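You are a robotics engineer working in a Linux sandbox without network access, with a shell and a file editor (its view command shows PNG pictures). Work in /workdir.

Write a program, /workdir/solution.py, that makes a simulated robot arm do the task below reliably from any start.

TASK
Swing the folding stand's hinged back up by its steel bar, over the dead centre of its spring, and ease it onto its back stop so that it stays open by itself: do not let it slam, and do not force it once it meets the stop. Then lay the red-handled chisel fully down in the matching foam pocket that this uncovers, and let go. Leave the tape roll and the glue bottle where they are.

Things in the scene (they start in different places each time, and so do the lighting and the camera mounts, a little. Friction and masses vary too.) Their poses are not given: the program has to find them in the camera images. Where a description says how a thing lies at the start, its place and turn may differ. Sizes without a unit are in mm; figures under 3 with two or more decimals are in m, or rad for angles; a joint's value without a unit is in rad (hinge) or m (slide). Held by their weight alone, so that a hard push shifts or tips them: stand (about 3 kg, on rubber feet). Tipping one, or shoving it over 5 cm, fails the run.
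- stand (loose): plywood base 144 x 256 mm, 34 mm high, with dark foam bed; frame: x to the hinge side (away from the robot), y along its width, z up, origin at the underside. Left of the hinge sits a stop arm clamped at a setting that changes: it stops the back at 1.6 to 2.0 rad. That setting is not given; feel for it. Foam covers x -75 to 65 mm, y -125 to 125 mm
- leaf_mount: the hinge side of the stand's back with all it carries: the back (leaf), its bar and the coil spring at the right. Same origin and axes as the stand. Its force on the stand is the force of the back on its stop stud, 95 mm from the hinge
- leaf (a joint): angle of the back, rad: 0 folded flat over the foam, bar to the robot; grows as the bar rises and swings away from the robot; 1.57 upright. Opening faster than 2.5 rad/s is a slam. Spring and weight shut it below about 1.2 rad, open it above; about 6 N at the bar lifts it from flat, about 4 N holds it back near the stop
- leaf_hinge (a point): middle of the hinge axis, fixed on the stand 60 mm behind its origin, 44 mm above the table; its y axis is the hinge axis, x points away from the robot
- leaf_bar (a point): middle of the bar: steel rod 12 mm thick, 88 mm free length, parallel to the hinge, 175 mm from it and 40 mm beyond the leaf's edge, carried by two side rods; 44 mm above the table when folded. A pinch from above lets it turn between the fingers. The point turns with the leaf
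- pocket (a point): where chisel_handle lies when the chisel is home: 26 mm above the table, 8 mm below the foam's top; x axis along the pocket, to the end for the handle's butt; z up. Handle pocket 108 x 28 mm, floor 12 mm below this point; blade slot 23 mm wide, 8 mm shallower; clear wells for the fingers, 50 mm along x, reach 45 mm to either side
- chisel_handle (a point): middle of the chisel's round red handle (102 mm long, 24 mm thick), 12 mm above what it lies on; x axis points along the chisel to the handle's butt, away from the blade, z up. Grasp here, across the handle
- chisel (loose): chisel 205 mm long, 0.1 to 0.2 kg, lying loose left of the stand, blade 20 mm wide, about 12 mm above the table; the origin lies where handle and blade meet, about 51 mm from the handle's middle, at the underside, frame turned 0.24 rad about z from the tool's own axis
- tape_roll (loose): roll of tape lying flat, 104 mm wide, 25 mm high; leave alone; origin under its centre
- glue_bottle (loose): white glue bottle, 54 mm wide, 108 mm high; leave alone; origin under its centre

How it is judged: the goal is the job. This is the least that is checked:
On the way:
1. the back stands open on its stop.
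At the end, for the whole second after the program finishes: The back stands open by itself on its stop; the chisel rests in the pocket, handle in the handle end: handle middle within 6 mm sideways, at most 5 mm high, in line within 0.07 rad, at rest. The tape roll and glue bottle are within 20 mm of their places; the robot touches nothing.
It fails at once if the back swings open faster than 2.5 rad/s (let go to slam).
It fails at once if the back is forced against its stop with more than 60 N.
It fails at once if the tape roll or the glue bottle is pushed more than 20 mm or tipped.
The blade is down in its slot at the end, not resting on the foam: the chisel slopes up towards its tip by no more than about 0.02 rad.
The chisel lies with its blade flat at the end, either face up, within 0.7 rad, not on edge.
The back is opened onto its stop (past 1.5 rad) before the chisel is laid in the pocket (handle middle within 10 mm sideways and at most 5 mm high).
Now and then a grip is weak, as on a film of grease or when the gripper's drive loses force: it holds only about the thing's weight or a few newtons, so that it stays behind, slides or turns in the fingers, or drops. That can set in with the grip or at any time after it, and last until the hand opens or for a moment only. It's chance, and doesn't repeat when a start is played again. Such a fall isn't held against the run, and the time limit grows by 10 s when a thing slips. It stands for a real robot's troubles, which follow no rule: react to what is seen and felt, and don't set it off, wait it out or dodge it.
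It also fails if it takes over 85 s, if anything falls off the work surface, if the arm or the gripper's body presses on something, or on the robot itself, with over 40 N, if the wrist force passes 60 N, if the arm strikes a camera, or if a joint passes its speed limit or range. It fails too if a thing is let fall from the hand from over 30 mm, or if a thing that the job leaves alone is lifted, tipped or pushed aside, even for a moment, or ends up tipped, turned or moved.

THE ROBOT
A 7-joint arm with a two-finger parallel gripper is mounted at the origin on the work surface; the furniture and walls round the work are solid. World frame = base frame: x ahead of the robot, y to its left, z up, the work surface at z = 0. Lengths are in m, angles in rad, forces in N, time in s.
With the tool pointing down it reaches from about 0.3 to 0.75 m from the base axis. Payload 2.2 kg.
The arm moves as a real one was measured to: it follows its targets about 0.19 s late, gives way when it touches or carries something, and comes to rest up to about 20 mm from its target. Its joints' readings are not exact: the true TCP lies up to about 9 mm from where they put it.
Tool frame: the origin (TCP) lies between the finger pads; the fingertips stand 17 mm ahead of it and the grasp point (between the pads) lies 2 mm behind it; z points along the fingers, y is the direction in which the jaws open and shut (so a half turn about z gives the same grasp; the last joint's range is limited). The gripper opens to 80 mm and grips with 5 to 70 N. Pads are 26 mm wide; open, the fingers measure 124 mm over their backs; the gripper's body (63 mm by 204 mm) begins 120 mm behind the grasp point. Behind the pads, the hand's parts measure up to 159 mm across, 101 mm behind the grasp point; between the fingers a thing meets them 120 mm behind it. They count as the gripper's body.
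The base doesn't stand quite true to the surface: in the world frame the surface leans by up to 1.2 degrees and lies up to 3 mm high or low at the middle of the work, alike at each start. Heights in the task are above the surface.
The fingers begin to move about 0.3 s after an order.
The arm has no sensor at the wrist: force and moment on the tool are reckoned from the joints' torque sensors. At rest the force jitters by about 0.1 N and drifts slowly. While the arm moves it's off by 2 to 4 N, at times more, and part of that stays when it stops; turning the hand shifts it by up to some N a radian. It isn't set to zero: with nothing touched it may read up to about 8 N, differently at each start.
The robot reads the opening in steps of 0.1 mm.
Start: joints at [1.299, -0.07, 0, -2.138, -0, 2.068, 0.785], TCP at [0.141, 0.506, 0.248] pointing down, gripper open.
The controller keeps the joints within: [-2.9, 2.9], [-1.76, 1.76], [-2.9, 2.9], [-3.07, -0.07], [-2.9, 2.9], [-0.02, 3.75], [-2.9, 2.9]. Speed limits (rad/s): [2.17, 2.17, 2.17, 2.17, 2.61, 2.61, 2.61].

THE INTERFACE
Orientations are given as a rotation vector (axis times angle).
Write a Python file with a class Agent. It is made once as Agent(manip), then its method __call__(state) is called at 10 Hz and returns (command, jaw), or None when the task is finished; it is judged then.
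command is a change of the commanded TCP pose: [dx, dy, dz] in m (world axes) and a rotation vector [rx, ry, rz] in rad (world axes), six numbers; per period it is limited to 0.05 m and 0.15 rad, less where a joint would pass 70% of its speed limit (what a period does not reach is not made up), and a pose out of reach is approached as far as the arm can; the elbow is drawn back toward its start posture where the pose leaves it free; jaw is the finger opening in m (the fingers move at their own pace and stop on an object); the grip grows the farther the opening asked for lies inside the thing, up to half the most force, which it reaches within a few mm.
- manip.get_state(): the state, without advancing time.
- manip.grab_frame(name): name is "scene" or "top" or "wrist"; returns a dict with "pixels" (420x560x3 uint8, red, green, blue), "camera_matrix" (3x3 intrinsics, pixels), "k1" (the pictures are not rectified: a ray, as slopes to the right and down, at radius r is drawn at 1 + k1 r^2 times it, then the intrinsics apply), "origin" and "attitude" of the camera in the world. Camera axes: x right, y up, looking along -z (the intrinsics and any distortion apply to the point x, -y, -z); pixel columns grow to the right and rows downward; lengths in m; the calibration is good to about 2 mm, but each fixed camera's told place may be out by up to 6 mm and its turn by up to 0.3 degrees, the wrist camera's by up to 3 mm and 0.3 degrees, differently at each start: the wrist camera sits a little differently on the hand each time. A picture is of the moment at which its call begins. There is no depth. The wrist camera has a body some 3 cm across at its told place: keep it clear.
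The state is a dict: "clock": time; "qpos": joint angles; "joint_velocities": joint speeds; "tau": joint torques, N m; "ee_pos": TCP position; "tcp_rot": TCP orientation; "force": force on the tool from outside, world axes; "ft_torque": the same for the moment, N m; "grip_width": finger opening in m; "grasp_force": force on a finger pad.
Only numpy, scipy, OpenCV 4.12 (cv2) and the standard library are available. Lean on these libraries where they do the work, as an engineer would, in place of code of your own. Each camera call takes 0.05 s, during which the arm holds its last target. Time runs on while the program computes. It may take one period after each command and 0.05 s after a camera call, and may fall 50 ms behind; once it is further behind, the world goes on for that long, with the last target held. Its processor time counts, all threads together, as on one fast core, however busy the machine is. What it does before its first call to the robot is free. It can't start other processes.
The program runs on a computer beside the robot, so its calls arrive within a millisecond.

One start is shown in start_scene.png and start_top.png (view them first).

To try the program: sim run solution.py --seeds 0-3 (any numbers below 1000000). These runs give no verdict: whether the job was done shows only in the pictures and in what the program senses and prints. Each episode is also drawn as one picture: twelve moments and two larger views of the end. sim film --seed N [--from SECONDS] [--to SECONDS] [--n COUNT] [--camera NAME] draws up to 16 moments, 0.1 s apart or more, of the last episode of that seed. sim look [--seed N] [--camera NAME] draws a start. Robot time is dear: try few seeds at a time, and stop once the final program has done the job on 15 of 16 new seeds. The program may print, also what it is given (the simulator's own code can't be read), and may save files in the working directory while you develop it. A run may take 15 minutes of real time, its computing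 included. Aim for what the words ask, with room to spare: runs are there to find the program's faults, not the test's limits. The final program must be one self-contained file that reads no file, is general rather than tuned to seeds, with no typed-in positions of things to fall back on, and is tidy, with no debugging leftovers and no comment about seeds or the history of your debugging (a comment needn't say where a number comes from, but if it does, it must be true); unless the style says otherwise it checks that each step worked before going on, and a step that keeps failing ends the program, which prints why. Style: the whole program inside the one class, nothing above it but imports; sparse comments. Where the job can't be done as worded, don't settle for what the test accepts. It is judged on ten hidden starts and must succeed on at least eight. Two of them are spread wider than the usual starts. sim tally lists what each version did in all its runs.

View /workdir/start_scene.png

View /workdir/start_top.png

```bash
cd /workdir; ls -la; sim --help; sim run --help; sim film --help; sim look --help; nproc; python3 -V
```

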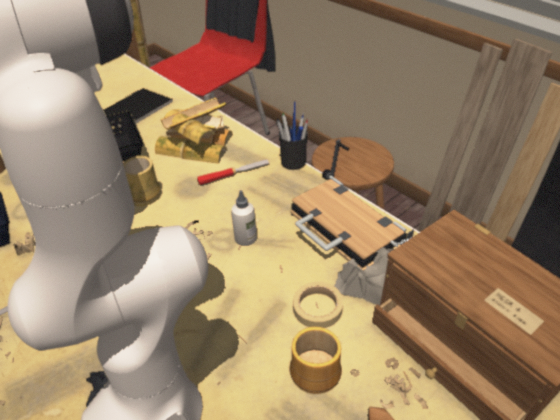

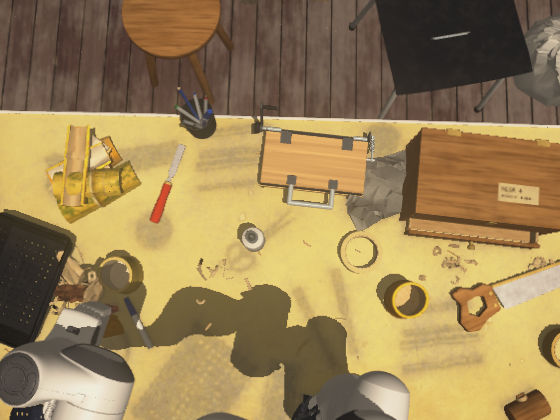

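```text
total 656
drwxr-xr-x  3 agent agent   4096 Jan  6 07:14 .
drwxr-xr-x 23 root  root    4096 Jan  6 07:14 ..
drwxr-xr-x  2 agent agent   4096 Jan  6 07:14 pics
-rw-r--r--  1 agent agent 359181 Jan  1  1970 start_scene.png
-rw-r--r--  1 agent agent 298575 Jan  1  1970 start_top.png
usage: sim [-h] {run,look,film,tally} ...

positional arguments:
  {run,look,film,tally}

options:
  -h, --help            show this help message and exit
usage: sim run [-h] [--seeds SEEDS] [--film] program

positional arguments:
  program

options:
  -h, --help     show this help message and exit
  --seeds SEEDS
  --film
usage: sim film [-h] [--seed SEED] [--from START] [--to STOP] [--n N]
                [--camera CAMERA]

options:
  -h, --help       show this help message and exit
  --seed SEED
  --from START
  --to STOP
  --n N
  --camera CAMERA
usage: sim look [-h] [--seed SEED] [--camera CAMERA]

options:
  -h, --help       show this help message and exit
  --seed SEED
  --camera CAMERA
4
Python 3.13.15
```

```bash
cd /workdir; for s in 0 1 2 3; do sim look --seed $s; done; sim look --seed 0 --camera wrist; ls pics; python3 -c "import cv2,scipy,numpy;print(cv2.__version__,scipy.__version__,numpy.__version__)"; pip list 2>/dev/null
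```

```text
picture: /workdir/pics/look_1.png
picture: /workdir/pics/look_2.png
picture: /workdir/pics/look_3.png
picture: /workdir/pics/look_4.png
picture: /workdir/pics/look_5.png
look_1.png
look_2.png
look_3.png
look_4.png
look_5.png
4.12.0 1.16.1 2.3.5
```

View /workdir/pics/look_1.png

View /workdir/pics/look_2.png

View /workdir/pics/look_5.png

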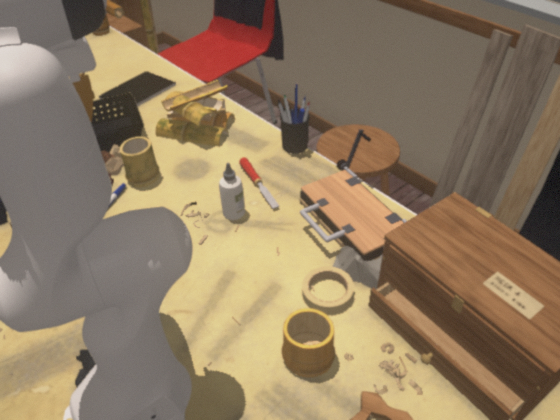

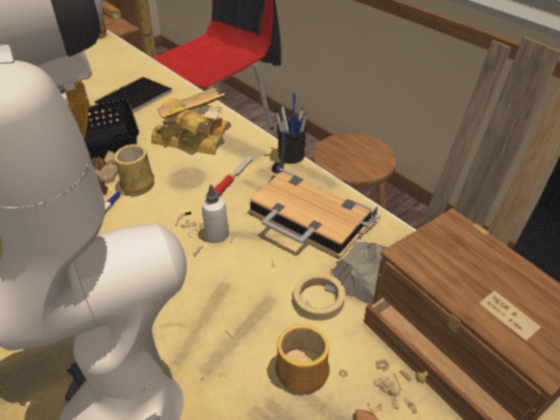

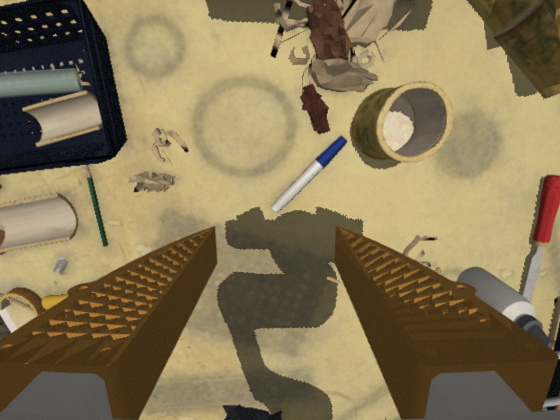

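```bash
cd /workdir; mkdir -p dev data; for s in 0 1 2 3 4 5 6 7 8 9 10 11; do sim look --seed $s --camera top; done
cat > dev/p0.py <<'E'
import numpy as np, pickle, time
class Agent:
    def __init__(s, m):
        s.m=m
    def __call__(s, st):
        print(st)
        out={'st':st}
        for n in ['scene','top','wrist']:
            f=s.m.grab_frame(n); out[n]=f
            print(n,{k:v for k,v in f.items() if k!='pixels'})
        pickle.dump(out,open('/workdir/data/p0.pkl','wb'))
        return None
E
sim run dev/p0.py --seeds 0; ls pics data
```

```text
picture: /workdir/pics/look_6.png
picture: /workdir/pics/look_7.png
picture: /workdir/pics/look_8.png
picture: /workdir/pics/look_9.png
picture: /workdir/pics/look_10.png
picture: /workdir/pics/look_11.png
picture: /workdir/pics/look_12.png
picture: /workdir/pics/look_13.png
picture: /workdir/pics/look_14.png
picture: /workdir/pics/look_15.png
picture: /workdir/pics/look_16.png
picture: /workdir/pics/look_17.png
seed 0: ran (1.45 s)
  peaks (forces smoothed over 0.04 s; joint_speed as a share of its limit): {'wrist_N': 0.03, 'joint_speed': 0.0}
  printed:
    {'clock': 0.0, 'qpos': array([ 1.29899837e+00, -6.86454627e-02,  2.69233862e-06, -2.14405447e+00,
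           -3.30430114e-07,  2.06749541e+00,  7.85002634e-01]), 'joint_velocities': array([-2.51306275e-03, -1.07796401e-03, -2.20861783e-03, -7.23533475e-05,
            1.11895748e-03,  3.96745143e-03,  4.54761694e-04]), 'tau': array([  0.55519393, -30.63367555,   0.44788219,  24.40555742,
             0.95653642,   2.20046543,  -0.11339983]), 'ee_pos': array([0.14022174, 0.50314223, 0.2444929 ]), 'tcp_rot': array([ 2.49809842,  1.89709247, -0.00988406]), 'force': array([ 2.30947838,  2.6406616 , -4.30840229]), 'ft_torque': array([ 0.35136036, -0.58458358, -0.17203176]), 'grasp_force': 0.0, 'grip_width': 0.080504}
    scene {'camera_matrix': array([[501.97158185,   0.        , 288.22135068],
           [  0.        , 501.97158185, 207.5859875 ],
           [  0.        ,   0.        ,   1.        ]]), 'k1': -0.10014918961614938, 'origin': array([-0.07740423, -0.48913598,  0.80905158]), 'attitude': array([ 0.80845421, -0.26781922, -0.69883083])}
    top {'camera_matrix': array([[555.53451027,   0.        , 280.68365425],
           [  0.        , 555.53451027, 206.47426657],
           [  0.        ,   0.        ,   1.        ]]), 'k1': -0.04652718246216264, 'origin': array([0.29552002, 0.1741733 , 1.36123278]), 'attitude': array([ 0.1096149 , -0.10701185, -1.56555821])}
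    wrist {'camera_matrix': array([[289.80479346,   0.        , 281.71978558],
           [  0.        , 289.80479346, 206.62060402],
           [  0.        ,   0.        ,   1.        ]]), 'k1': -0.04591101177033603, 'origin': array([0.16335745, 0.56779203, 0.41194369]), 'attitude': array([-0.24083926,  0.03368938, -0.27027621])}
1 run
data:
p0.pkl

pics:
look_1.png
look_10.png
look_11.png
look_12.png
look_13.png
look_14.png
look_15.png
look_16.png
look_17.png
look_2.png
look_3.png
look_4.png
look_5.png
look_6.png
look_7.png
look_8.png
look_9.png
```

```bash
cd /workdir; python3 -c "
import cv2,numpy as np
ims=[cv2.imread(f'pics/look_{i}.png')[70:320,80:480] for i in range(6,18)]
g=np.vstack([np.hstack(ims[i*3:i*3+3]) for i in range(4)])
cv2.imwrite('data/g.png',cv2.resize(g,None,fx=1.4,fy=1.4,interpolation=cv2.INTER_CUBIC))
im=cv2.imread('start_top.png')[90:230,230:400]
cv2.imwrite('data/z.png',cv2.resize(im,None,fx=6,fy=6,interpolation=cv2.INTER_CUBIC))
"
```

View /workdir/data/g.png

View /workdir/data/z.png

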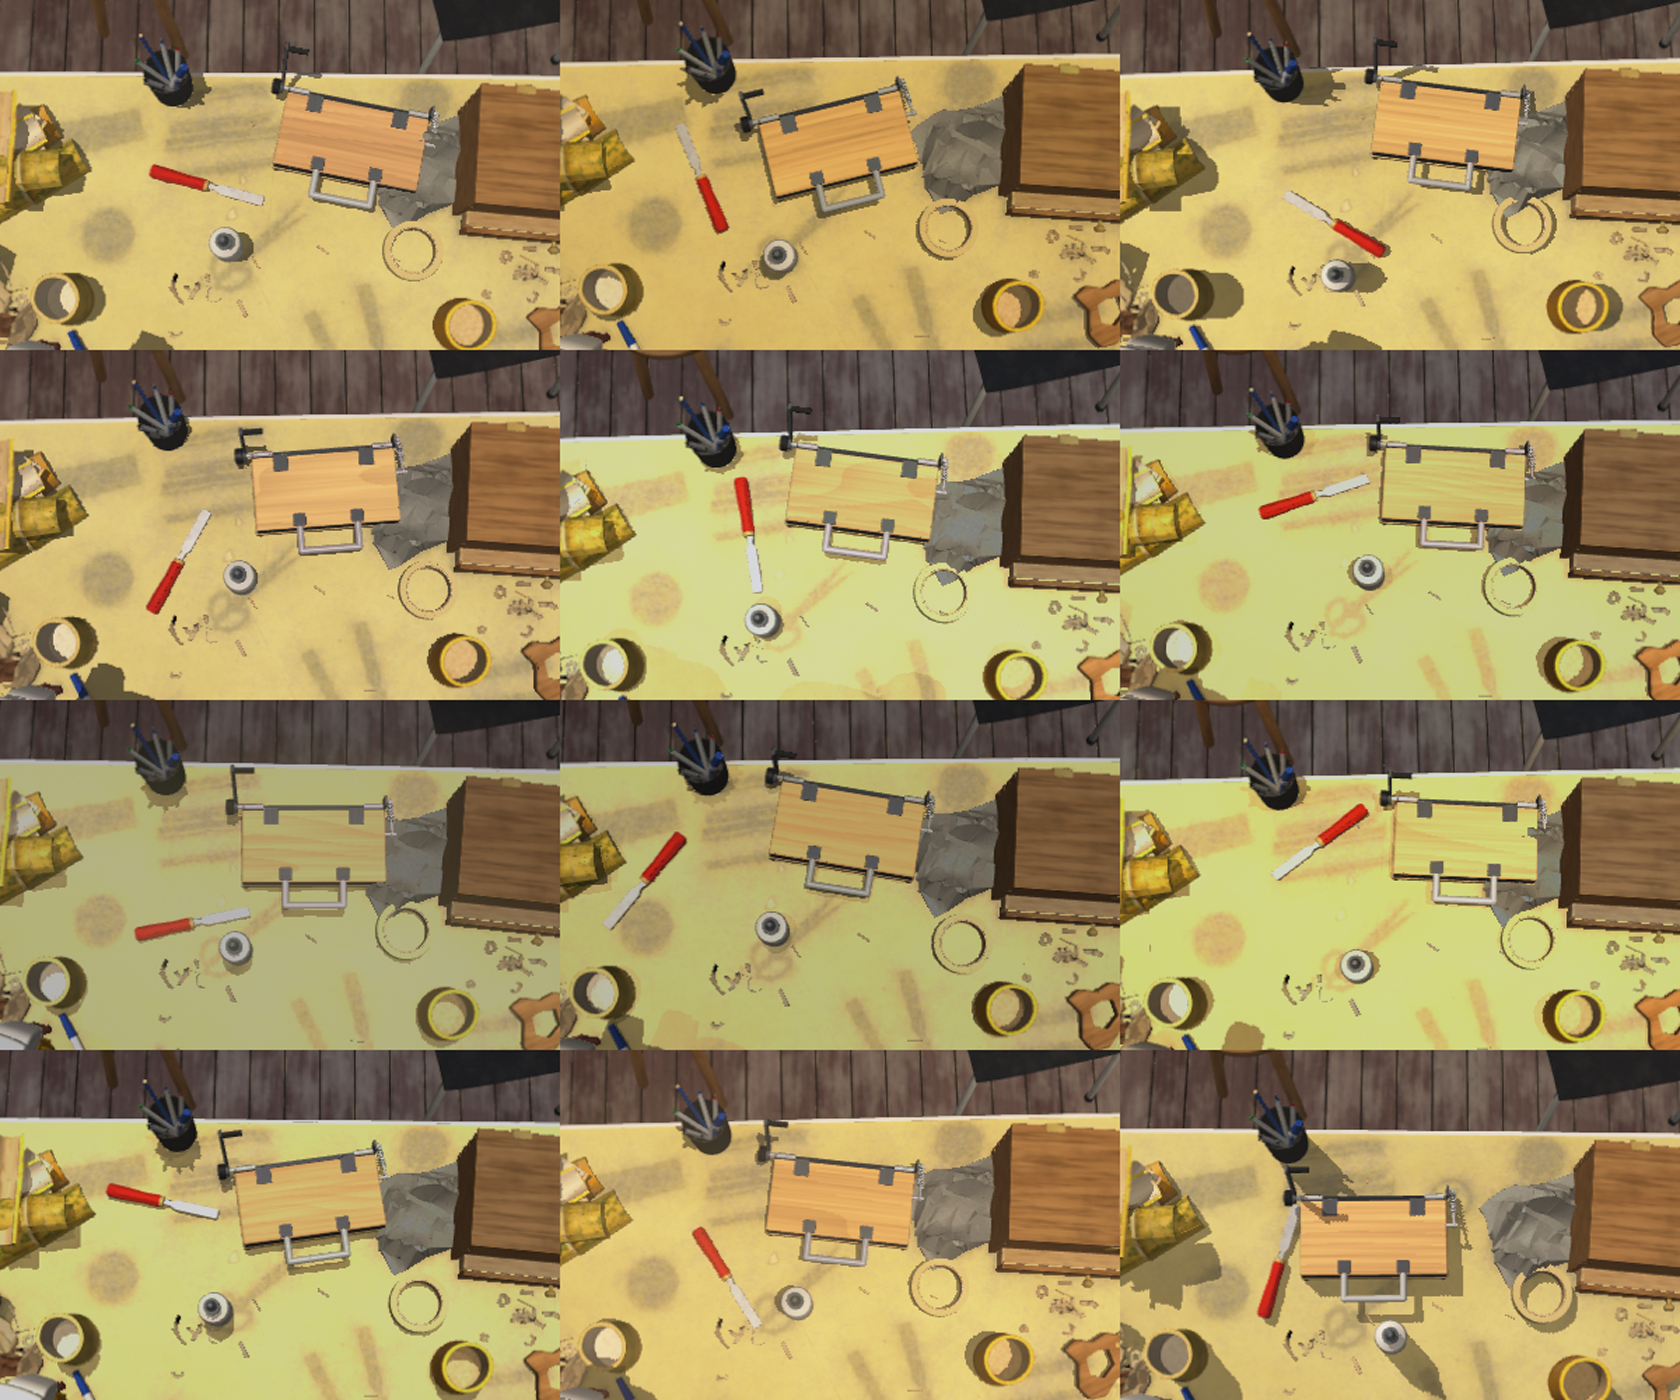

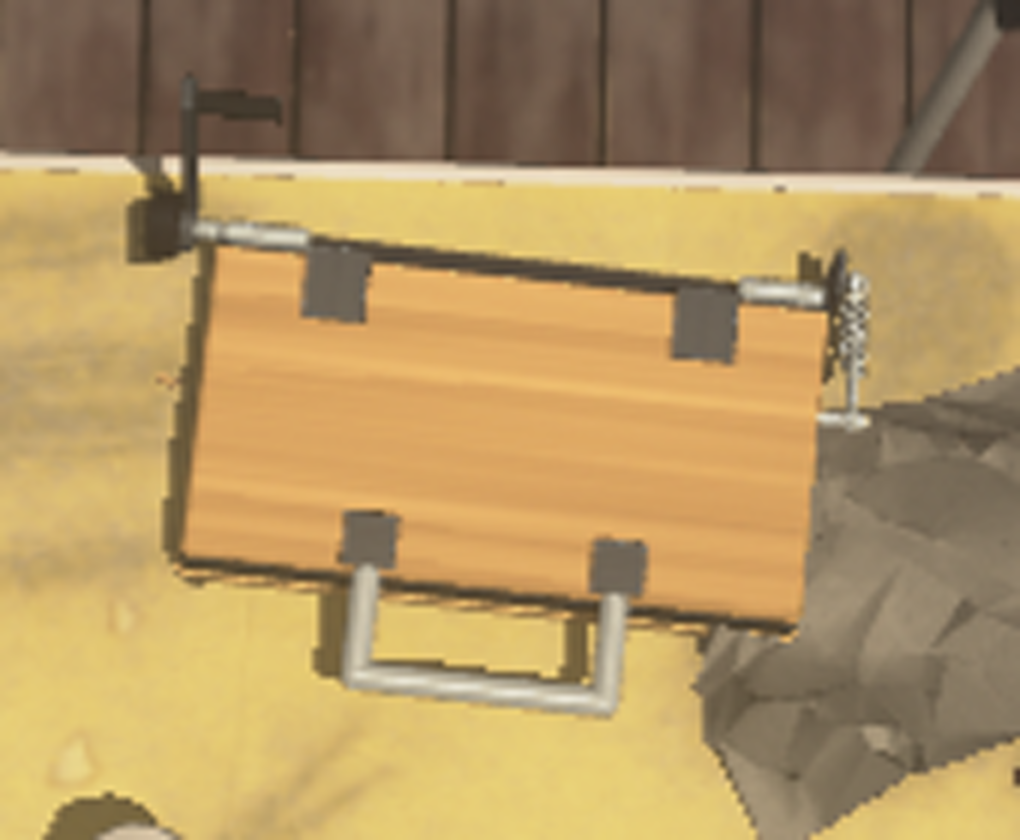

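```bash
cd /workdir; cat > dev/u.py <<'E'
import numpy as np, cv2, pickle
from scipy.spatial.transform import Rotation as Rot
def proj(f,P):
    c=(np.asarray(P,float)-f['origin'])@Rot.from_rotvec(f['attitude']).as_matrix()
    x=c[...,0]/-c[...,2]; y=c[...,1]/c[...,2]
    k=1+f['k1']*(x*x+y*y); K=f['camera_matrix']
    return np.stack([K[0,0]*x*k+K[0,2],K[1,1]*y*k+K[1,2]],-1)
def ray(f,uv):
    K=f['camera_matrix']; p=cv2.undistortPoints(np.array(uv,float).reshape(-1,1,2),K,np.array([f['k1'],0,0,0])).reshape(-1,2)
    d=np.c_[p[:,0],-p[:,1],-np.ones(len(p))]@Rot.from_rotvec(f['attitude']).as_matrix().T
    return d
def hit(f,uv,z):
    d=ray(f,uv); return f['origin']+d*((z-f['origin'][2])/d[:,2])[:,None]
def ortho(f,c,yaw,z,hx,hy,res):
    # rows: -x, cols: -y
    xs=np.arange(hx,-hx-1e-9,-res); ys=np.arange(hy,-hy-1e-9,-res)
    X,Y=np.meshgrid(xs,ys,indexing='ij')
    P=np.stack([c[0]+X*np.cos(yaw)-Y*np.sin(yaw),c[1]+X*np.sin(yaw)+Y*np.cos(yaw),0*X+z],-1)
    uv=proj(f,P).astype(np.float32)
    return cv2.remap(f['pixels'],uv[...,0],uv[...,1],cv2.INTER_CUBIC)
def save(n,im): cv2.imwrite('/workdir/data/'+n+'.png',im[...,::-1] if im.ndim==3 else im)
E
cd dev; python3 -c "
from u import *
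d=pickle.load(open('../data/p0.pkl','rb'))
st=d['st'];f=d['wrist'];R=Rot.from_rotvec(st['tcp_rot'])
print(R.inv().apply(f['origin']-st['ee_pos']),(R.inv()*Rot.from_rotvec(f['attitude'])).as_matrix())
print(proj(f,st['ee_pos']+R.apply([[0,0,0],[0,0.04,0.017],[0,-.04,.017]])))
save('o',ortho(d['top'],(0.5,0.1),0,0.048,0.3,0.5,0.001))
"
```

View /workdir/data/o.png

```text
[ 0.06716032  0.00493035 -0.16798753] [[ 9.97356934e-05  9.72624702e-01  2.32381539e-01]
 [ 9.99999705e-01 -2.74116954e-04  7.18117531e-04]
 [ 7.62158569e-04  2.32381399e-01 -9.72624442e-01]]
[[273.9418191  249.1304328 ]
 [333.7949844  239.67244426]
 [215.53597238 239.59991303]]
```

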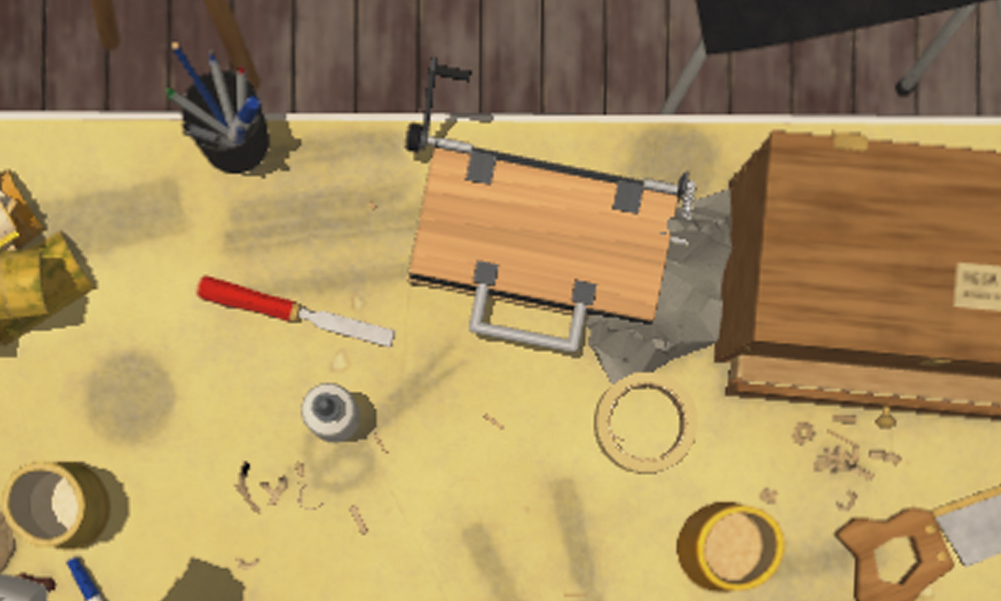

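```bash
cd /workdir; cat > dev/p1.py <<'E'
import numpy as np, pickle, cv2
from scipy.spatial.transform import Rotation as Rot
class Agent:
    def __init__(s, m):
        s.m=m; s.log=[]; s.fr=[]; s.g=s.run(); s.jaw=0.08
    def __call__(s, st):
        s.st=st; s.p=st['ee_pos']; s.R=Rot.from_rotvec(st['tcp_rot'])
        try:
            c=next(s.g)
        except StopIteration:
            pickle.dump((s.log,s.fr),open('/workdir/data/p1.pkl','wb')); return None
        s.log.append(dict(st,cp=s.cp.copy(),cR=s.cR.as_rotvec(),ref=s.rp.copy(),jaw=s.jaw))
        return c,s.jaw
    def snap(s,tag,names=('wrist',)):
        for n in names:
            st=s.m.get_state(); f=s.m.grab_frame(n); f['st']=st; f['tag']=tag; f['name']=n; s.fr.append(f)
    def step(s,p,R):
        s.rp,s.rR=p,R
        tp=p+s.b; tR=Rot.from_rotvec(s.br)*R
        c=np.r_[tp-s.cp,(tR*s.cR.inv()).as_rotvec()]
        s.cp,s.cR=tp,tR
        return c
    def move(s,p,R,T):
        p=np.array(p,float);p0,R0=s.rp,s.rR; w=(R*R0.inv()).as_rotvec(); n=int(T*10)
        for i in range(1,n+1):
            a=(1-np.cos(np.pi*i/n))/2
            yield s.step(p0+(p-p0)*a,Rot.from_rotvec(w*a)*R0)
    def wait(s,n,k=0):
        for i in range(n):
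            s.b=s.b+k*(s.rp-s.p); s.br=s.br+k*(s.rR*s.R.inv()).as_rotvec()
            yield s.step(s.rp,s.rR)
    def down(s,psi): return Rot.from_euler('z',psi)*Rot.from_euler('x',np.pi)
    def run(s):
        s.cp=s.p.copy(); s.cR=s.R; s.rp=s.p.copy(); s.rR=s.R; s.b=np.zeros(3); s.br=np.zeros(3)
        s.snap('start',('top','scene','wrist'))
        yaw=-0.165; ex=np.array([np.cos(yaw),np.sin(yaw),0]); ez=np.array([0,0,1.]); bar=np.array([0.46,0.073,0.044])
        R=s.down(yaw+np.pi/2)
        yield from s.move(bar+0.06*ex+[0,0,0.17],R,2.5)
        yield from s.wait(8); yield from s.wait(10,0.25)
        s.snap('look1')
        s.jaw=0.034
        yield from s.move(bar+[0,0,0.06],R,1.2)
        yield from s.wait(6); yield from s.wait(10,0.25)
        s.snap('look2',('wrist','top','scene'))
        yield from s.move(bar+[0,0,0.035],R,0.6)
        yield from s.wait(6)
        s.snap('look3',('wrist','scene'))
E
sim run dev/p1.py --seeds 0; cd dev; python3 -c "
from u import *
np.set_printoptions(precision=1,suppress=True,linewidth=200)
log,fr=pickle.load(open('../data/p1.pkl','rb'))
for l in log: print('%.2f'%l['clock'],l['ref']*1e3,(l['ee_pos']-l['ref'])*1e3,(l['cp']-l['ref'])*1e3,(Rot.from_rotvec(l['tcp_rot'])*Rot.from_rotvec(l['cR']).inv()).as_rotvec()*1e3,l['force'],l['grip_width'])
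W=[f for f in fr if f['name']=='wrist']
for f in W:
  st=f['st'];R=Rot.from_rotvec(st['tcp_rot']);print(1e3*R.inv().apply(f['origin']-st['ee_pos']),1e3*(R.inv()*Rot.from_rotvec(f['attitude'])).as_rotvec())
save('w',cv2.resize(np.vstack([np.hstack([W[1]['pixels'],W[2]['pixels']]),np.hstack([W[3]['pixels'],fr[-1]['pixels']])]),None,fx=1.5,fy=1.5))
"
```

View /workdir/data/w.png

```text
seed 0: ran (10.05 s)
  peaks (forces smoothed over 0.04 s; joint_speed as a share of its limit): {'wrist_N': 0.87, 'joint_speed': 0.31}
seed 0 drawn, picture: /workdir/pics/film_2_0.png
1 run
0.00 [141.7 501.4 244.4] [-1.5  1.7  0.1] [0. 0. 0.] [-0.   0.  -0.4] [ 2.3  2.6 -4.3] 0.080504
0.25 [146.2 496.2 244. ] [-6.   6.9  0.5] [0. 0. 0.] [-0.1  0.  -1.7] [ 2.3  2.5 -4.3] 0.080504
0.35 [153.5 487.7 243.4] [-13.2  15.3   1. ] [0. 0. 0.] [-0.5  0.1 -3.9] [ 1.9  2.4 -4. ] 0.080504
0.45 [163.7 475.9 242.6] [-22.1  25.9   0.9] [0. 0. 0.] [-2.5  0.9 -9.7] [ 1.2  2.2 -4.6] 0.080504
0.55 [176.4 461.1 241.6] [-30.7  37.2  -0.1] [0. 0. 0.] [ -7.1   2.7 -17.7] [ 0.8  3.3 -5. ] 0.08004
0.65 [191.6 443.5 240.4] [-37.9  47.6  -1.3] [0. 0. 0.] [-12.7   5.5 -23.2] [ 1.5  4.1 -3.8] 0.08004
0.75 [208.9 423.4 239. ] [-43.8  56.6  -1.5] [0. 0. 0.] [-17.5   9.4 -28. ] [ 1.3  4.4 -5.4] 0.08004
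0.85 [228.2 401.  237.4] [-48.6  63.9  -0.8] [0. 0. 0.] [-21.2  12.6 -32.1] [ 2.6  3.2 -4.5] 0.08004
0.95 [249.  376.8 235.7] [-52.4  69.7   0.5] [0. 0. 0.] [-24.4  14.5 -35.5] [ 1.1  3.1 -4.8] 0.08004
1.05 [271.2 351.1 234. ] [-55.5  74.4   1.7] [0. 0. 0.] [-25.8  15.6 -38.2] [ 1.6  3.6 -5.9] 0.08004
1.15 [294.2 324.4 232.1] [-58.   77.7   2.7] [0. 0. 0.] [-25.9  16.5 -40.5] [ 1.8  2.8 -5.2] 0.08004
1.25 [317.8 297.  230.2] [-59.9  79.7   3.3] [0. 0. 0.] [-25.4  17.4 -42.4] [ 1.4  2.2 -3.8] 0.08004
1.35 [341.6 269.3 228.3] [-61.2  80.3   3.7] [0. 0. 0.] [-24.   18.5 -43.8] [ 1.2  2.5 -5.5] 0.08004
1.45 [365.2 241.9 226.4] [-62.   79.7   4. ] [0. 0. 0.] [-21.6  19.6 -44.7] [ 1.6  2.7 -5.6] 0.08004
1.55 [388.3 215.2 224.5] [-62.3  77.9   4.1] [0. 0. 0.] [-18.3  20.7 -45. ] [ 1.6  3.7 -5.7] 0.08004
1.65 [410.4 189.5 222.8] [-62.   75.3   4.2] [0. 0. 0.] [-14.   21.6 -44.8] [ 3.3  4.4 -6.9] 0.08004
1.75 [431.2 165.3 221.1] [-61.4  71.8   4.5] [0. 0. 0.] [ -8.   21.8 -43.9] [ 1.7  4.2 -6.6] 0.08004
1.85 [450.5 142.9 219.5] [-61.7  67.    4.7] [0. 0. 0.] [  1.3  21.  -42.3] [ 2.3  2.4 -5. ] 0.08004
1.95 [467.8 122.8 218.1] [-61.8  61.4   4.4] [0. 0. 0.] [ 10.2  20.1 -40.1] [ 2.1  4.3 -5.9] 0.08004
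2.05 [483.  105.2 216.9] [-59.3  54.5   4.5] [0. 0. 0.] [ 13.4  16.5 -36.5] [ 2.4  2.3 -5. ] 0.08004
2.15 [495.7  90.4 215.9] [-54.5  46.3   4.6] [0. 0. 0.] [  9.8  11.2 -31.6] [ 1.   3.8 -5. ] 0.08004
2.25 [505.9  78.6 215.1] [-48.6  37.9   4.5] [0. 0. 0.] [  5.4   8.  -27.4] [ 0.8  2.5 -4.2] 0.08004
2.35 [513.2  70.1 214.5] [-41.8  29.9   3.9] [0. 0. 0.] [  3.8   7.7 -24. ] [ 2.1  1.6 -6.7] 0.08004
2.45 [517.7  64.9 214.1] [-34.2  21.6   3. ] [0. 0. 0.] [  2.4   8.4 -20.8] [ 1.5  3.3 -4.6] 0.08004
2.55 [519.2  63.1 214. ] [-25.6  12.7   1.8] [0. 0. 0.] [  0.7   9.1 -17.8] [ 2.1  2.8 -4.7] 0.08004
2.65 [519.2  63.1 214. ] [-17.7   4.4   0.5] [0. 0. 0.] [ -1.    9.8 -15.6] [ 2.3  2.5 -5.5] 0.08004
2.75 [519.2  63.1 214. ] [-12.4  -0.8  -0.6] [0. 0. 0.] [ -3.2  10.3 -14.3] [ 1.   2.2 -5.1] 0.08004
2.85 [519.2  63.1 214. ] [-9.7 -2.4 -1.3] [0. 0. 0.] [ -5.4  10.5 -13. ] [ 1.  2. -5.] 0.08004
2.95 [519.2  63.1 214. ] [-8.7 -1.9 -1.6] [0. 0. 0.] [ -6.9  10.6 -11.5] [ 2.   3.2 -4.3] 0.08004
3.05 [519.2  63.1 214. ] [-8.4 -0.9 -1.6] [0. 0. 0.] [ -7.6  10.4 -10.4] [ 2.8  3.6 -5.5] 0.08004
3.15 [519.2  63.1 214. ] [-8.3 -0.4 -1.5] [0. 0. 0.] [-7.9 10.  -9.9] [ 2.8  3.  -5.8] 0.08004
3.25 [519.2  63.1 214. ] [-8.3 -0.4 -1.3] [0. 0. 0.] [-7.9  9.7 -9.8] [ 2.9  2.9 -5.3] 0.08004
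3.35 [519.2  63.1 214. ] [-8.2 -0.7 -1.2] [0. 0. 0.] [-7.9  9.5 -9.9] [ 2.4  2.9 -5.1] 0.08004
3.45 [519.2  63.1 214. ] [-8.2 -0.8 -1.1] [2.1 0.2 0.3] [-10.   11.7 -12.6] [ 1.9  2.9 -5.1] 0.08004
3.55 [519.2  63.1 214. ] [-8.2 -0.9 -1.1] [4.1 0.4 0.6] [-12.2  14.1 -15.1] [ 1.5  3.3 -5. ] 0.08004
3.65 [519.2  63.1 214. ] [-7.9 -0.8 -1. ] [6.1 0.6 0.8] [-13.   16.2 -16.2] [ 1.5  3.  -5.8] 0.08004
3.75 [519.2  63.1 214. ] [-6.9 -0.6 -0.6] [7.8 0.8 1. ] [-12.7  17.6 -16.2] [ 1.   3.6 -6.5] 0.08004
3.85 [519.2  63.1 214. ] [-5.4 -0.5 -0.2] [9.1 0.9 1. ] [-11.9  18.4 -15.4] [ 0.8  2.2 -4.8] 0.08004
3.95 [519.2  63.1 214. ] [-3.8 -0.4  0.1] [10.1  1.   1. ] [-11.2  19.  -14.2] [ 0.2  3.1 -4.9] 0.08004
4.05 [519.2  63.1 214. ] [-2.3 -0.4  0.2] [10.7  1.1  0.9] [-10.7  19.3 -13. ] [ 0.3  4.4 -5. ] 0.08004
4.15 [519.2  63.1 214. ] [-1.  -0.3  0.2] [10.9  1.2  0.9] [-10.5  19.1 -11.8] [ 1.   4.3 -4.6] 0.08004
4.25 [519.2  63.1 214. ] [ 0.1 -0.2  0. ] [10.9  1.2  0.9] [-10.5  18.6 -10.8] [ 2.1  3.7 -4.6] 0.08004
4.35 [519.2  63.1 214. ] [ 0.7 -0.1 -0.2] [10.7  1.3  0.9] [-10.6  18.2 -10.1] [ 1.1  3.3 -6.2] 0.08004
4.45 [518.2  63.3 212.1] [ 2.  -0.2  1.6] [10.7  1.3  0.9] [-10.7  17.6  -9.9] [ 1.1  3.4 -6.3] 0.08004
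4.60 [515.2  63.8 206.6] [ 5.2 -0.7  7.1] [10.7  1.3  0.9] [-10.7  16.9 -10.1] [ 1.1  3.2 -5.6] 0.08004
4.70 [510.5  64.6 197.9] [10.  -1.4 15.7] [10.7  1.3  0.9] [-10.8  16.5 -10.2] [ 0.7  3.3 -5.2] 0.08004
4.80 [504.4  65.6 186.5] [16.6 -2.1 26. ] [10.7  1.3  0.9] [-11.2  16.   -9.9] [ 0.6  3.2 -5.2] 0.08004
4.90 [497.3  66.8 173.2] [23.  -2.5 35. ] [10.7  1.3  0.9] [-11.4  15.3  -8.8] [ 1.2  3.3 -4.6] 0.073776
5.00 [489.6  68.1 159. ] [27.6 -2.8 40.5] [10.7  1.3  0.9] [-11.7  15.8  -6.6] [ 0.6  2.9 -5. ] 0.064264
5.10 [481.9  69.3 144.8] [30.  -2.9 42.7] [10.7  1.3  0.9] [-11.9  17.2  -3.6] [ 0.3  3.2 -4.3] 0.054288
5.20 [474.8  70.5 131.5] [30.4 -2.8 41.9] [10.7  1.3  0.9] [-11.9  18.7  -0.3] [ 1.   3.  -4.7] 0.044312
5.30 [468.7  71.6 120.1] [29.  -2.5 38.6] [10.7  1.3  0.9] [-11.5  19.9   3. ] [ 2.6  4.4 -6. ] 0.035844
5.40 [464.   72.3 111.4] [25.9 -2.  33.1] [10.7  1.3  0.9] [-11.   20.8   6. ] [ 1.4  2.6 -5.8] 0.03422
5.50 [461.   72.8 105.9] [21.5 -1.4 25.6] [10.7  1.3  0.9] [-10.3  21.3   8.5] [ 1.3  3.2 -6. ] 0.033988
5.60 [460.  73. 104.] [16.  -0.6 16.5] [10.7  1.3  0.9] [-9.8 21.7 10.4] [ 0.2  4.3 -4.6] 0.033988
5.70 [460.  73. 104.] [11.  -0.   8.4] [10.7  1.3  0.9] [-9.3 21.9 11.8] [ 1.4  2.1 -6.4] 0.033988
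5.80 [460.  73. 104.] [7.9 0.3 3.5] [10.7  1.3  0.9] [-9.1 21.9 12.5] [ 0.5  4.1 -5.7] 0.033988
5.90 [460.  73. 104.] [6.6 0.3 1.7] [10.7  1.3  0.9] [-8.8 21.4 12.5] [ 1.5  3.4 -5.2] 0.033988
6.00 [460.  73. 104.] [6.7 0.2 1.6] [10.7  1.3  0.9] [-8.5 20.5 12.1] [ 1.9  3.6 -5. ] 0.033988
6.10 [460.  73. 104.] [7.  0.1 1.6] [10.7  1.3  0.9] [-8.3 19.7 11.6] [ 1.6  4.2 -5.6] 0.033988
6.20 [460.  73. 104.] [7.1 0.1 1.7] [10.7  1.3  0.9] [-8.2 19.5 11.3] [ 1.9  4.  -5.5] 0.033988
6.30 [460.  73. 104.] [7.1 0.1 1.7] [8.9 1.3 0.5] [-7.8 20.2 16.9] [ 1.8  4.  -5.7] 0.033988
6.40 [460.  73. 104.] [7.1 0.1 1.7] [7.2 1.2 0.1] [-7.3 21.  22.4] [ 1.9  3.9 -5.6] 0.033988
6.50 [460.  73. 104.] [7.  0.1 1.5] [ 5.4  1.2 -0.3] [-6.7 21.7 27.9] [ 1.7  3.8 -5.1] 0.033988
6.60 [460.  73. 104.] [6.3 0.1 0.7] [ 3.8  1.2 -0.5] [-6.3 22.5 30.7] [ 1.7  3.5 -4.9] 0.033988
6.70 [460.  73. 104.] [ 5.2  0.2 -0.5] [ 2.5  1.1 -0.3] [-5.9 23.8 30.1] [ 2.   4.8 -5.3] 0.033988
6.80 [460.  73. 104.] [ 3.9  0.4 -1.8] [1.5 1.  0.1] [-5.5 25.4 27.7] [-0.1  4.2 -5.5] 0.033988
6.90 [460.  73. 104.] [ 2.8  0.7 -3. ] [0.8 0.9 0.9] [-5.2 27.  24.4] [ 0.7  4.3 -4. ] 0.033988
7.00 [460.  73. 104.] [ 1.9  0.9 -3.8] [0.4 0.6 1.8] [-4.8 28.4 21. ] [ 0.2  3.9 -5.3] 0.033988
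7.10 [460.  73. 104.] [ 1.2  1.  -3.9] [0.1 0.4 2.8] [-4.1 29.3 17.7] [ 0.2  4.  -5. ] 0.033988
7.20 [460.  73. 104.] [ 0.7  1.  -3.2] [-0.1  0.1  3.6] [-3.1 29.3 15.1] [ 1.1  4.7 -4.9] 0.033988
7.30 [460.   73.  102.3] [ 0.5  1.  -0.5] [-0.1  0.1  3.6] [-2.4 27.5 14. ] [ 1.8  3.  -5.6] 0.033988
7.55 [460.   73.   97.8] [0.  0.8 6.2] [-0.1  0.1  3.6] [-1.1 23.8 13.3] [ 2.6  3.3 -5.4] 0.033988
7.65 [460.   73.   91.5] [-0.4  0.8 12.3] [-0.1  0.1  3.6] [-1.1 24.  13.3] [ 3.2  3.5 -5.6] 0.033988
7.75 [460.   73.   85.2] [-1.   0.7 17.5] [-0.1  0.1  3.6] [-1.  22.9 13.4] [ 3.2  3.9 -5.7] 0.033988
7.85 [460.   73.   80.7] [-2.   0.5 20. ] [-0.1  0.1  3.6] [-0.7 20.2 13.4] [ 2.9  3.5 -4.3] 0.033988
7.95 [460.  73.  79.] [-3.3  0.3 18.1] [-0.1  0.1  3.6] [-0.7 17.9 13.5] [ 1.1  3.2 -4.5] 0.033988
8.05 [460.  73.  79.] [-4.2 -0.  13.2] [-0.1  0.1  3.6] [-1.5 17.2 13.6] [ 2.3  4.1 -4.4] 0.033988
8.15 [460.  73.  79.] [-4.8 -0.3  8.8] [-0.1  0.1  3.6] [-2.5 18.2 13.7] [ 1.4  3.4 -4.6] 0.033988
8.25 [460.  73.  79.] [-4.9 -0.4  6. ] [-0.1  0.1  3.6] [-3.2 19.3 13.8] [ 0.4  2.3 -4. ] 0.033988
8.35 [460.  73.  79.] [-4.9 -0.4  5. ] [-0.1  0.1  3.6] [-3.5 19.7 13.8] [ 0.4  2.3 -3.3] 0.033988
8.45 [460.  73.  79.] [-4.8 -0.4  4.9] [-0.1  0.1  3.6] [-3.4 19.3 13.7] [ 0.3  2.5 -3.1] 0.033988
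8.55 [460.  73.  79.] [-4.7 -0.4  5. ] [-0.1  0.1  3.6] [-3.4 19.1 13.7] [ 0.6  2.6 -3.3] 0.033988
[  67.2    4.9 -168. ] [2097.6 2097.2  247.9]
[  67.2    4.9 -168. ] [2097.6 2097.2  247.9]
[  67.2    4.9 -168. ] [2097.6 2097.2  247.9]
[  67.2    4.9 -168. ] [2097.6 2097.2  247.9]
```

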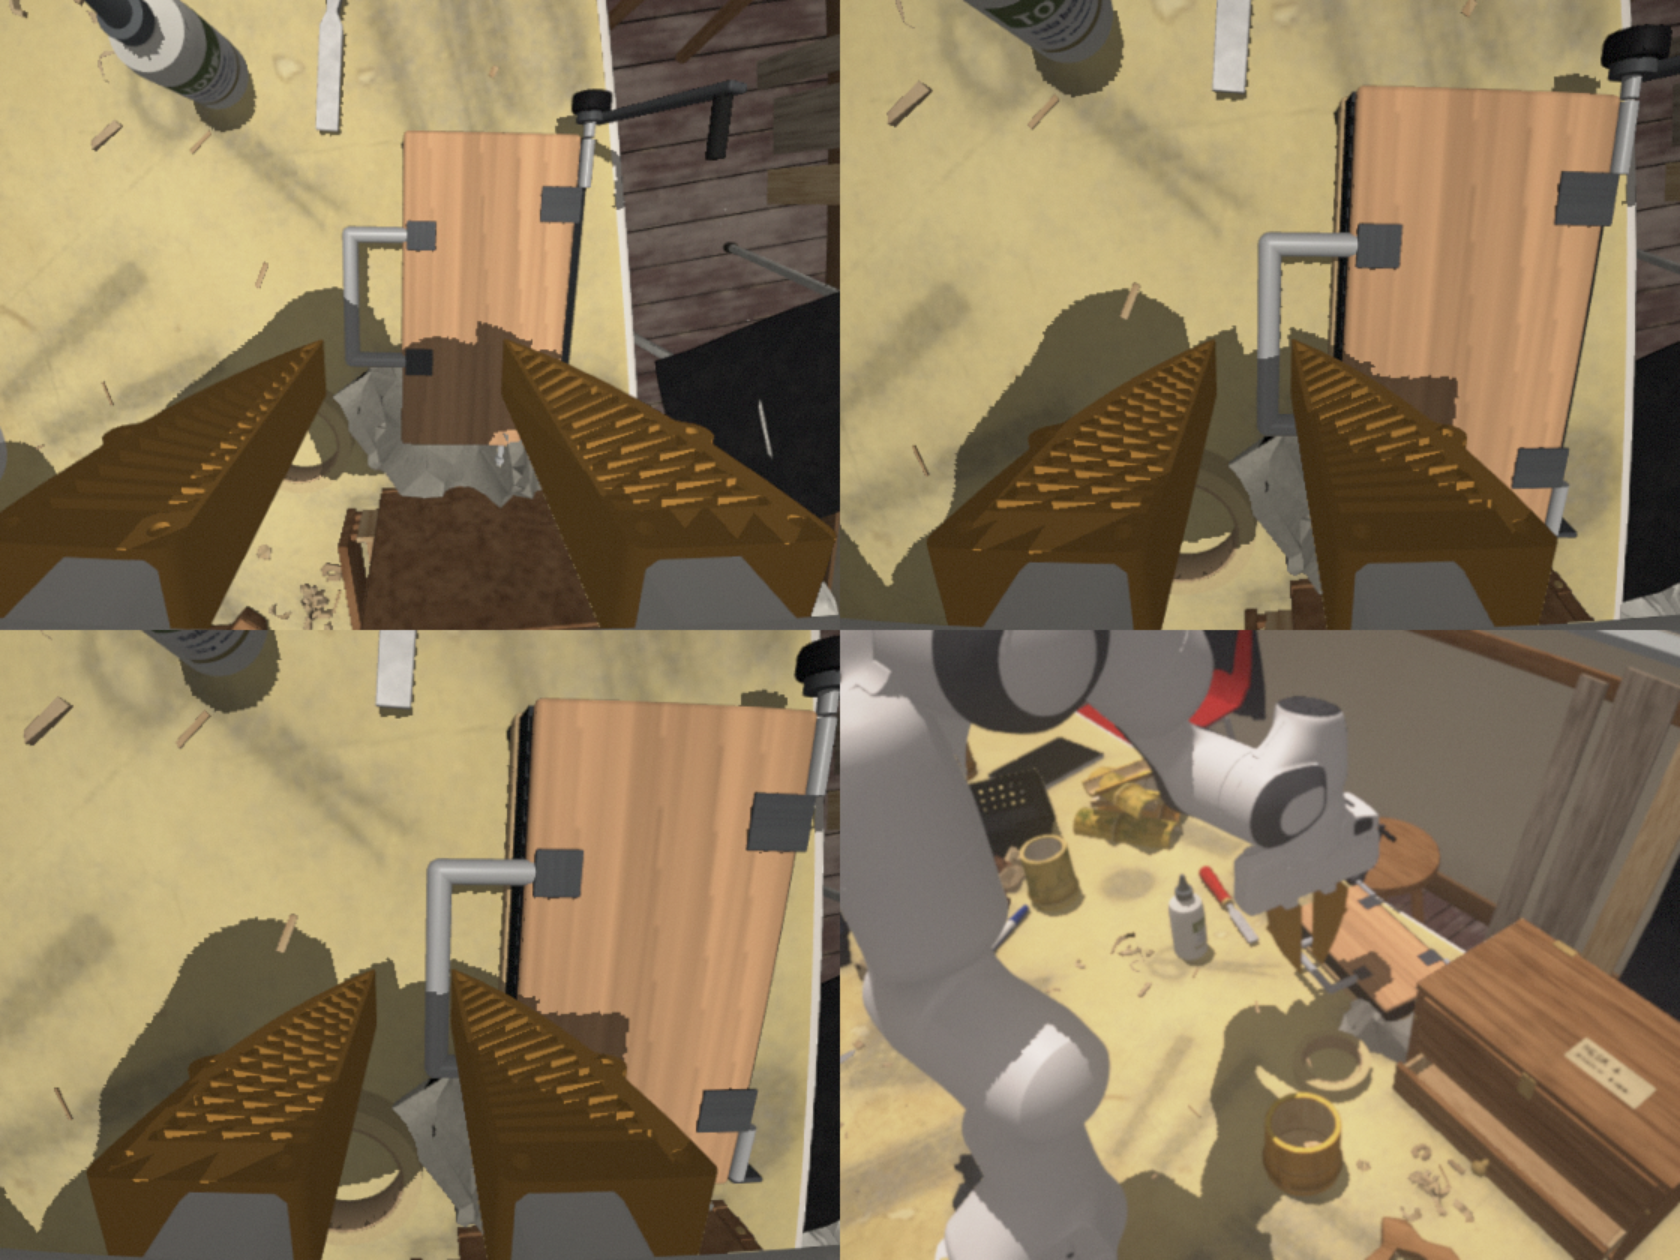

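```bash
cd /workdir/dev; cat >> u.py <<'E'
def fk(q,full=False):
    a=[0,0,0,0.0825,-0.0825,0,0.088]; d=[0.333,0,0.316,0,0.384,0,0]; al=[0,-np.pi/2,np.pi/2,np.pi/2,-np.pi/2,np.pi/2,np.pi/2]
    T=np.eye(4); Ts=[]
    for i in range(7):
        ca,sa,c,s=np.cos(al[i]),np.sin(al[i]),np.cos(q[i]),np.sin(q[i])
        T=T@np.array([[c,-s,0,a[i]],[s*ca,c*ca,-sa,-sa*d[i]],[s*sa,c*sa,ca,ca*d[i]],[0,0,0,1]]); Ts.append(T)
    return Ts if full else T
def grid(im,hx,hy,res,step=0.01):
    im=im.copy()
    for k in range(-int(hx/step),int(hx/step)+1):
        r=int(round((hx-k*step)/res)); cv2.line(im,(0,r),(12,r),(0,255,255),1); cv2.putText(im,str(int(round(k*step*1e3))),(14,r+4),0,0.35,(0,255,255))
    for k in range(-int(hy/step),int(hy/step)+1):
        r=int(round((hy-k*step)/res)); cv2.line(im,(r,0),(r,12),(0,255,255),1)
        if k%2==0: cv2.putText(im,str(int(round(k*step*1e3))),(r-10,24),0,0.35,(0,255,255))
    return im
E
python3 -c "
from u import *
np.set_printoptions(precision=4,suppress=True,linewidth=200)
log,fr=pickle.load(open('../data/p1.pkl','rb'))
for l in log[::20]:
  T=fk(l['qpos']); print(T[:3,:3].T@(l['ee_pos']-T[:3,3]),(Rot.from_matrix(T[:3,:3]).inv()*Rot.from_rotvec(l['tcp_rot'])).as_rotvec(),l['qpos'])
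W=[f for f in fr if f['name']=='wrist']
# plate corners picked in the two views (display px /1.5)
A=np.array([[408,222],[436,222],[435,250],[407,250],[543,187],[581,187],[577,221],[540,221],[404,131]])/1.5
B=(np.array([[536,848],[583,849],[581,897],[534,896],[753,792],[817,794],[808,851],[747,849],[539,699]])-[0,630])/1.5
for a,b in zip(A,B):
  M=0;v=0
  for f,uv in((W[1],a),(W[3],b)):
    d=ray(f,uv-0.17)[0];d/=np.linalg.norm(d);Q=np.eye(3)-np.outer(d,d);M=M+Q;v=v+Q@f['origin']
  print(np.linalg.solve(M,v))
save('o',np.vstack([grid(ortho(f,(0.575,0.052),-0.165,0.05,0.135,0.16,0.0003),0.135,0.16,0.0003) for f in (W[1],W[2])]))
"
```

View /workdir/data/o.png

```text
[-0.     -0.      0.2953] [ 0.    -0.    -0.785] [ 1.299  -0.0686  0.     -2.1441 -0.      2.0675  0.785 ]
[ 0.     -0.      0.2953] [ 0.     0.    -0.785] [ 0.7963 -0.253  -0.4837 -2.3768 -0.1237  2.1407 -0.1889]
[ 0.     -0.      0.2953] [ 0.     0.    -0.785] [ 0.4402 -0.0441 -0.3165 -2.1951 -0.017   2.1489 -0.4872]
[ 0.     -0.      0.2953] [ 0.     0.    -0.785] [ 0.3027 -0.0042 -0.1485 -2.4703  0.0025  2.4631 -0.491 ]
[ 0.     -0.      0.2953] [ 0.     0.    -0.785] [ 0.2373  0.009  -0.0793 -2.5297  0.0028  2.545  -0.4609]
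[0.5229 0.1215 0.0448]
[0.5438 0.1179 0.0478]
[0.5399 0.0968 0.0503]
[0.5188 0.1001 0.0465]
[0.6264 0.1309 0.0472]
[0.6524 0.1261 0.0538]
[0.6468 0.1016 0.0553]
[0.621  0.1059 0.0498]
[0.5305 0.1847 0.0518]
```

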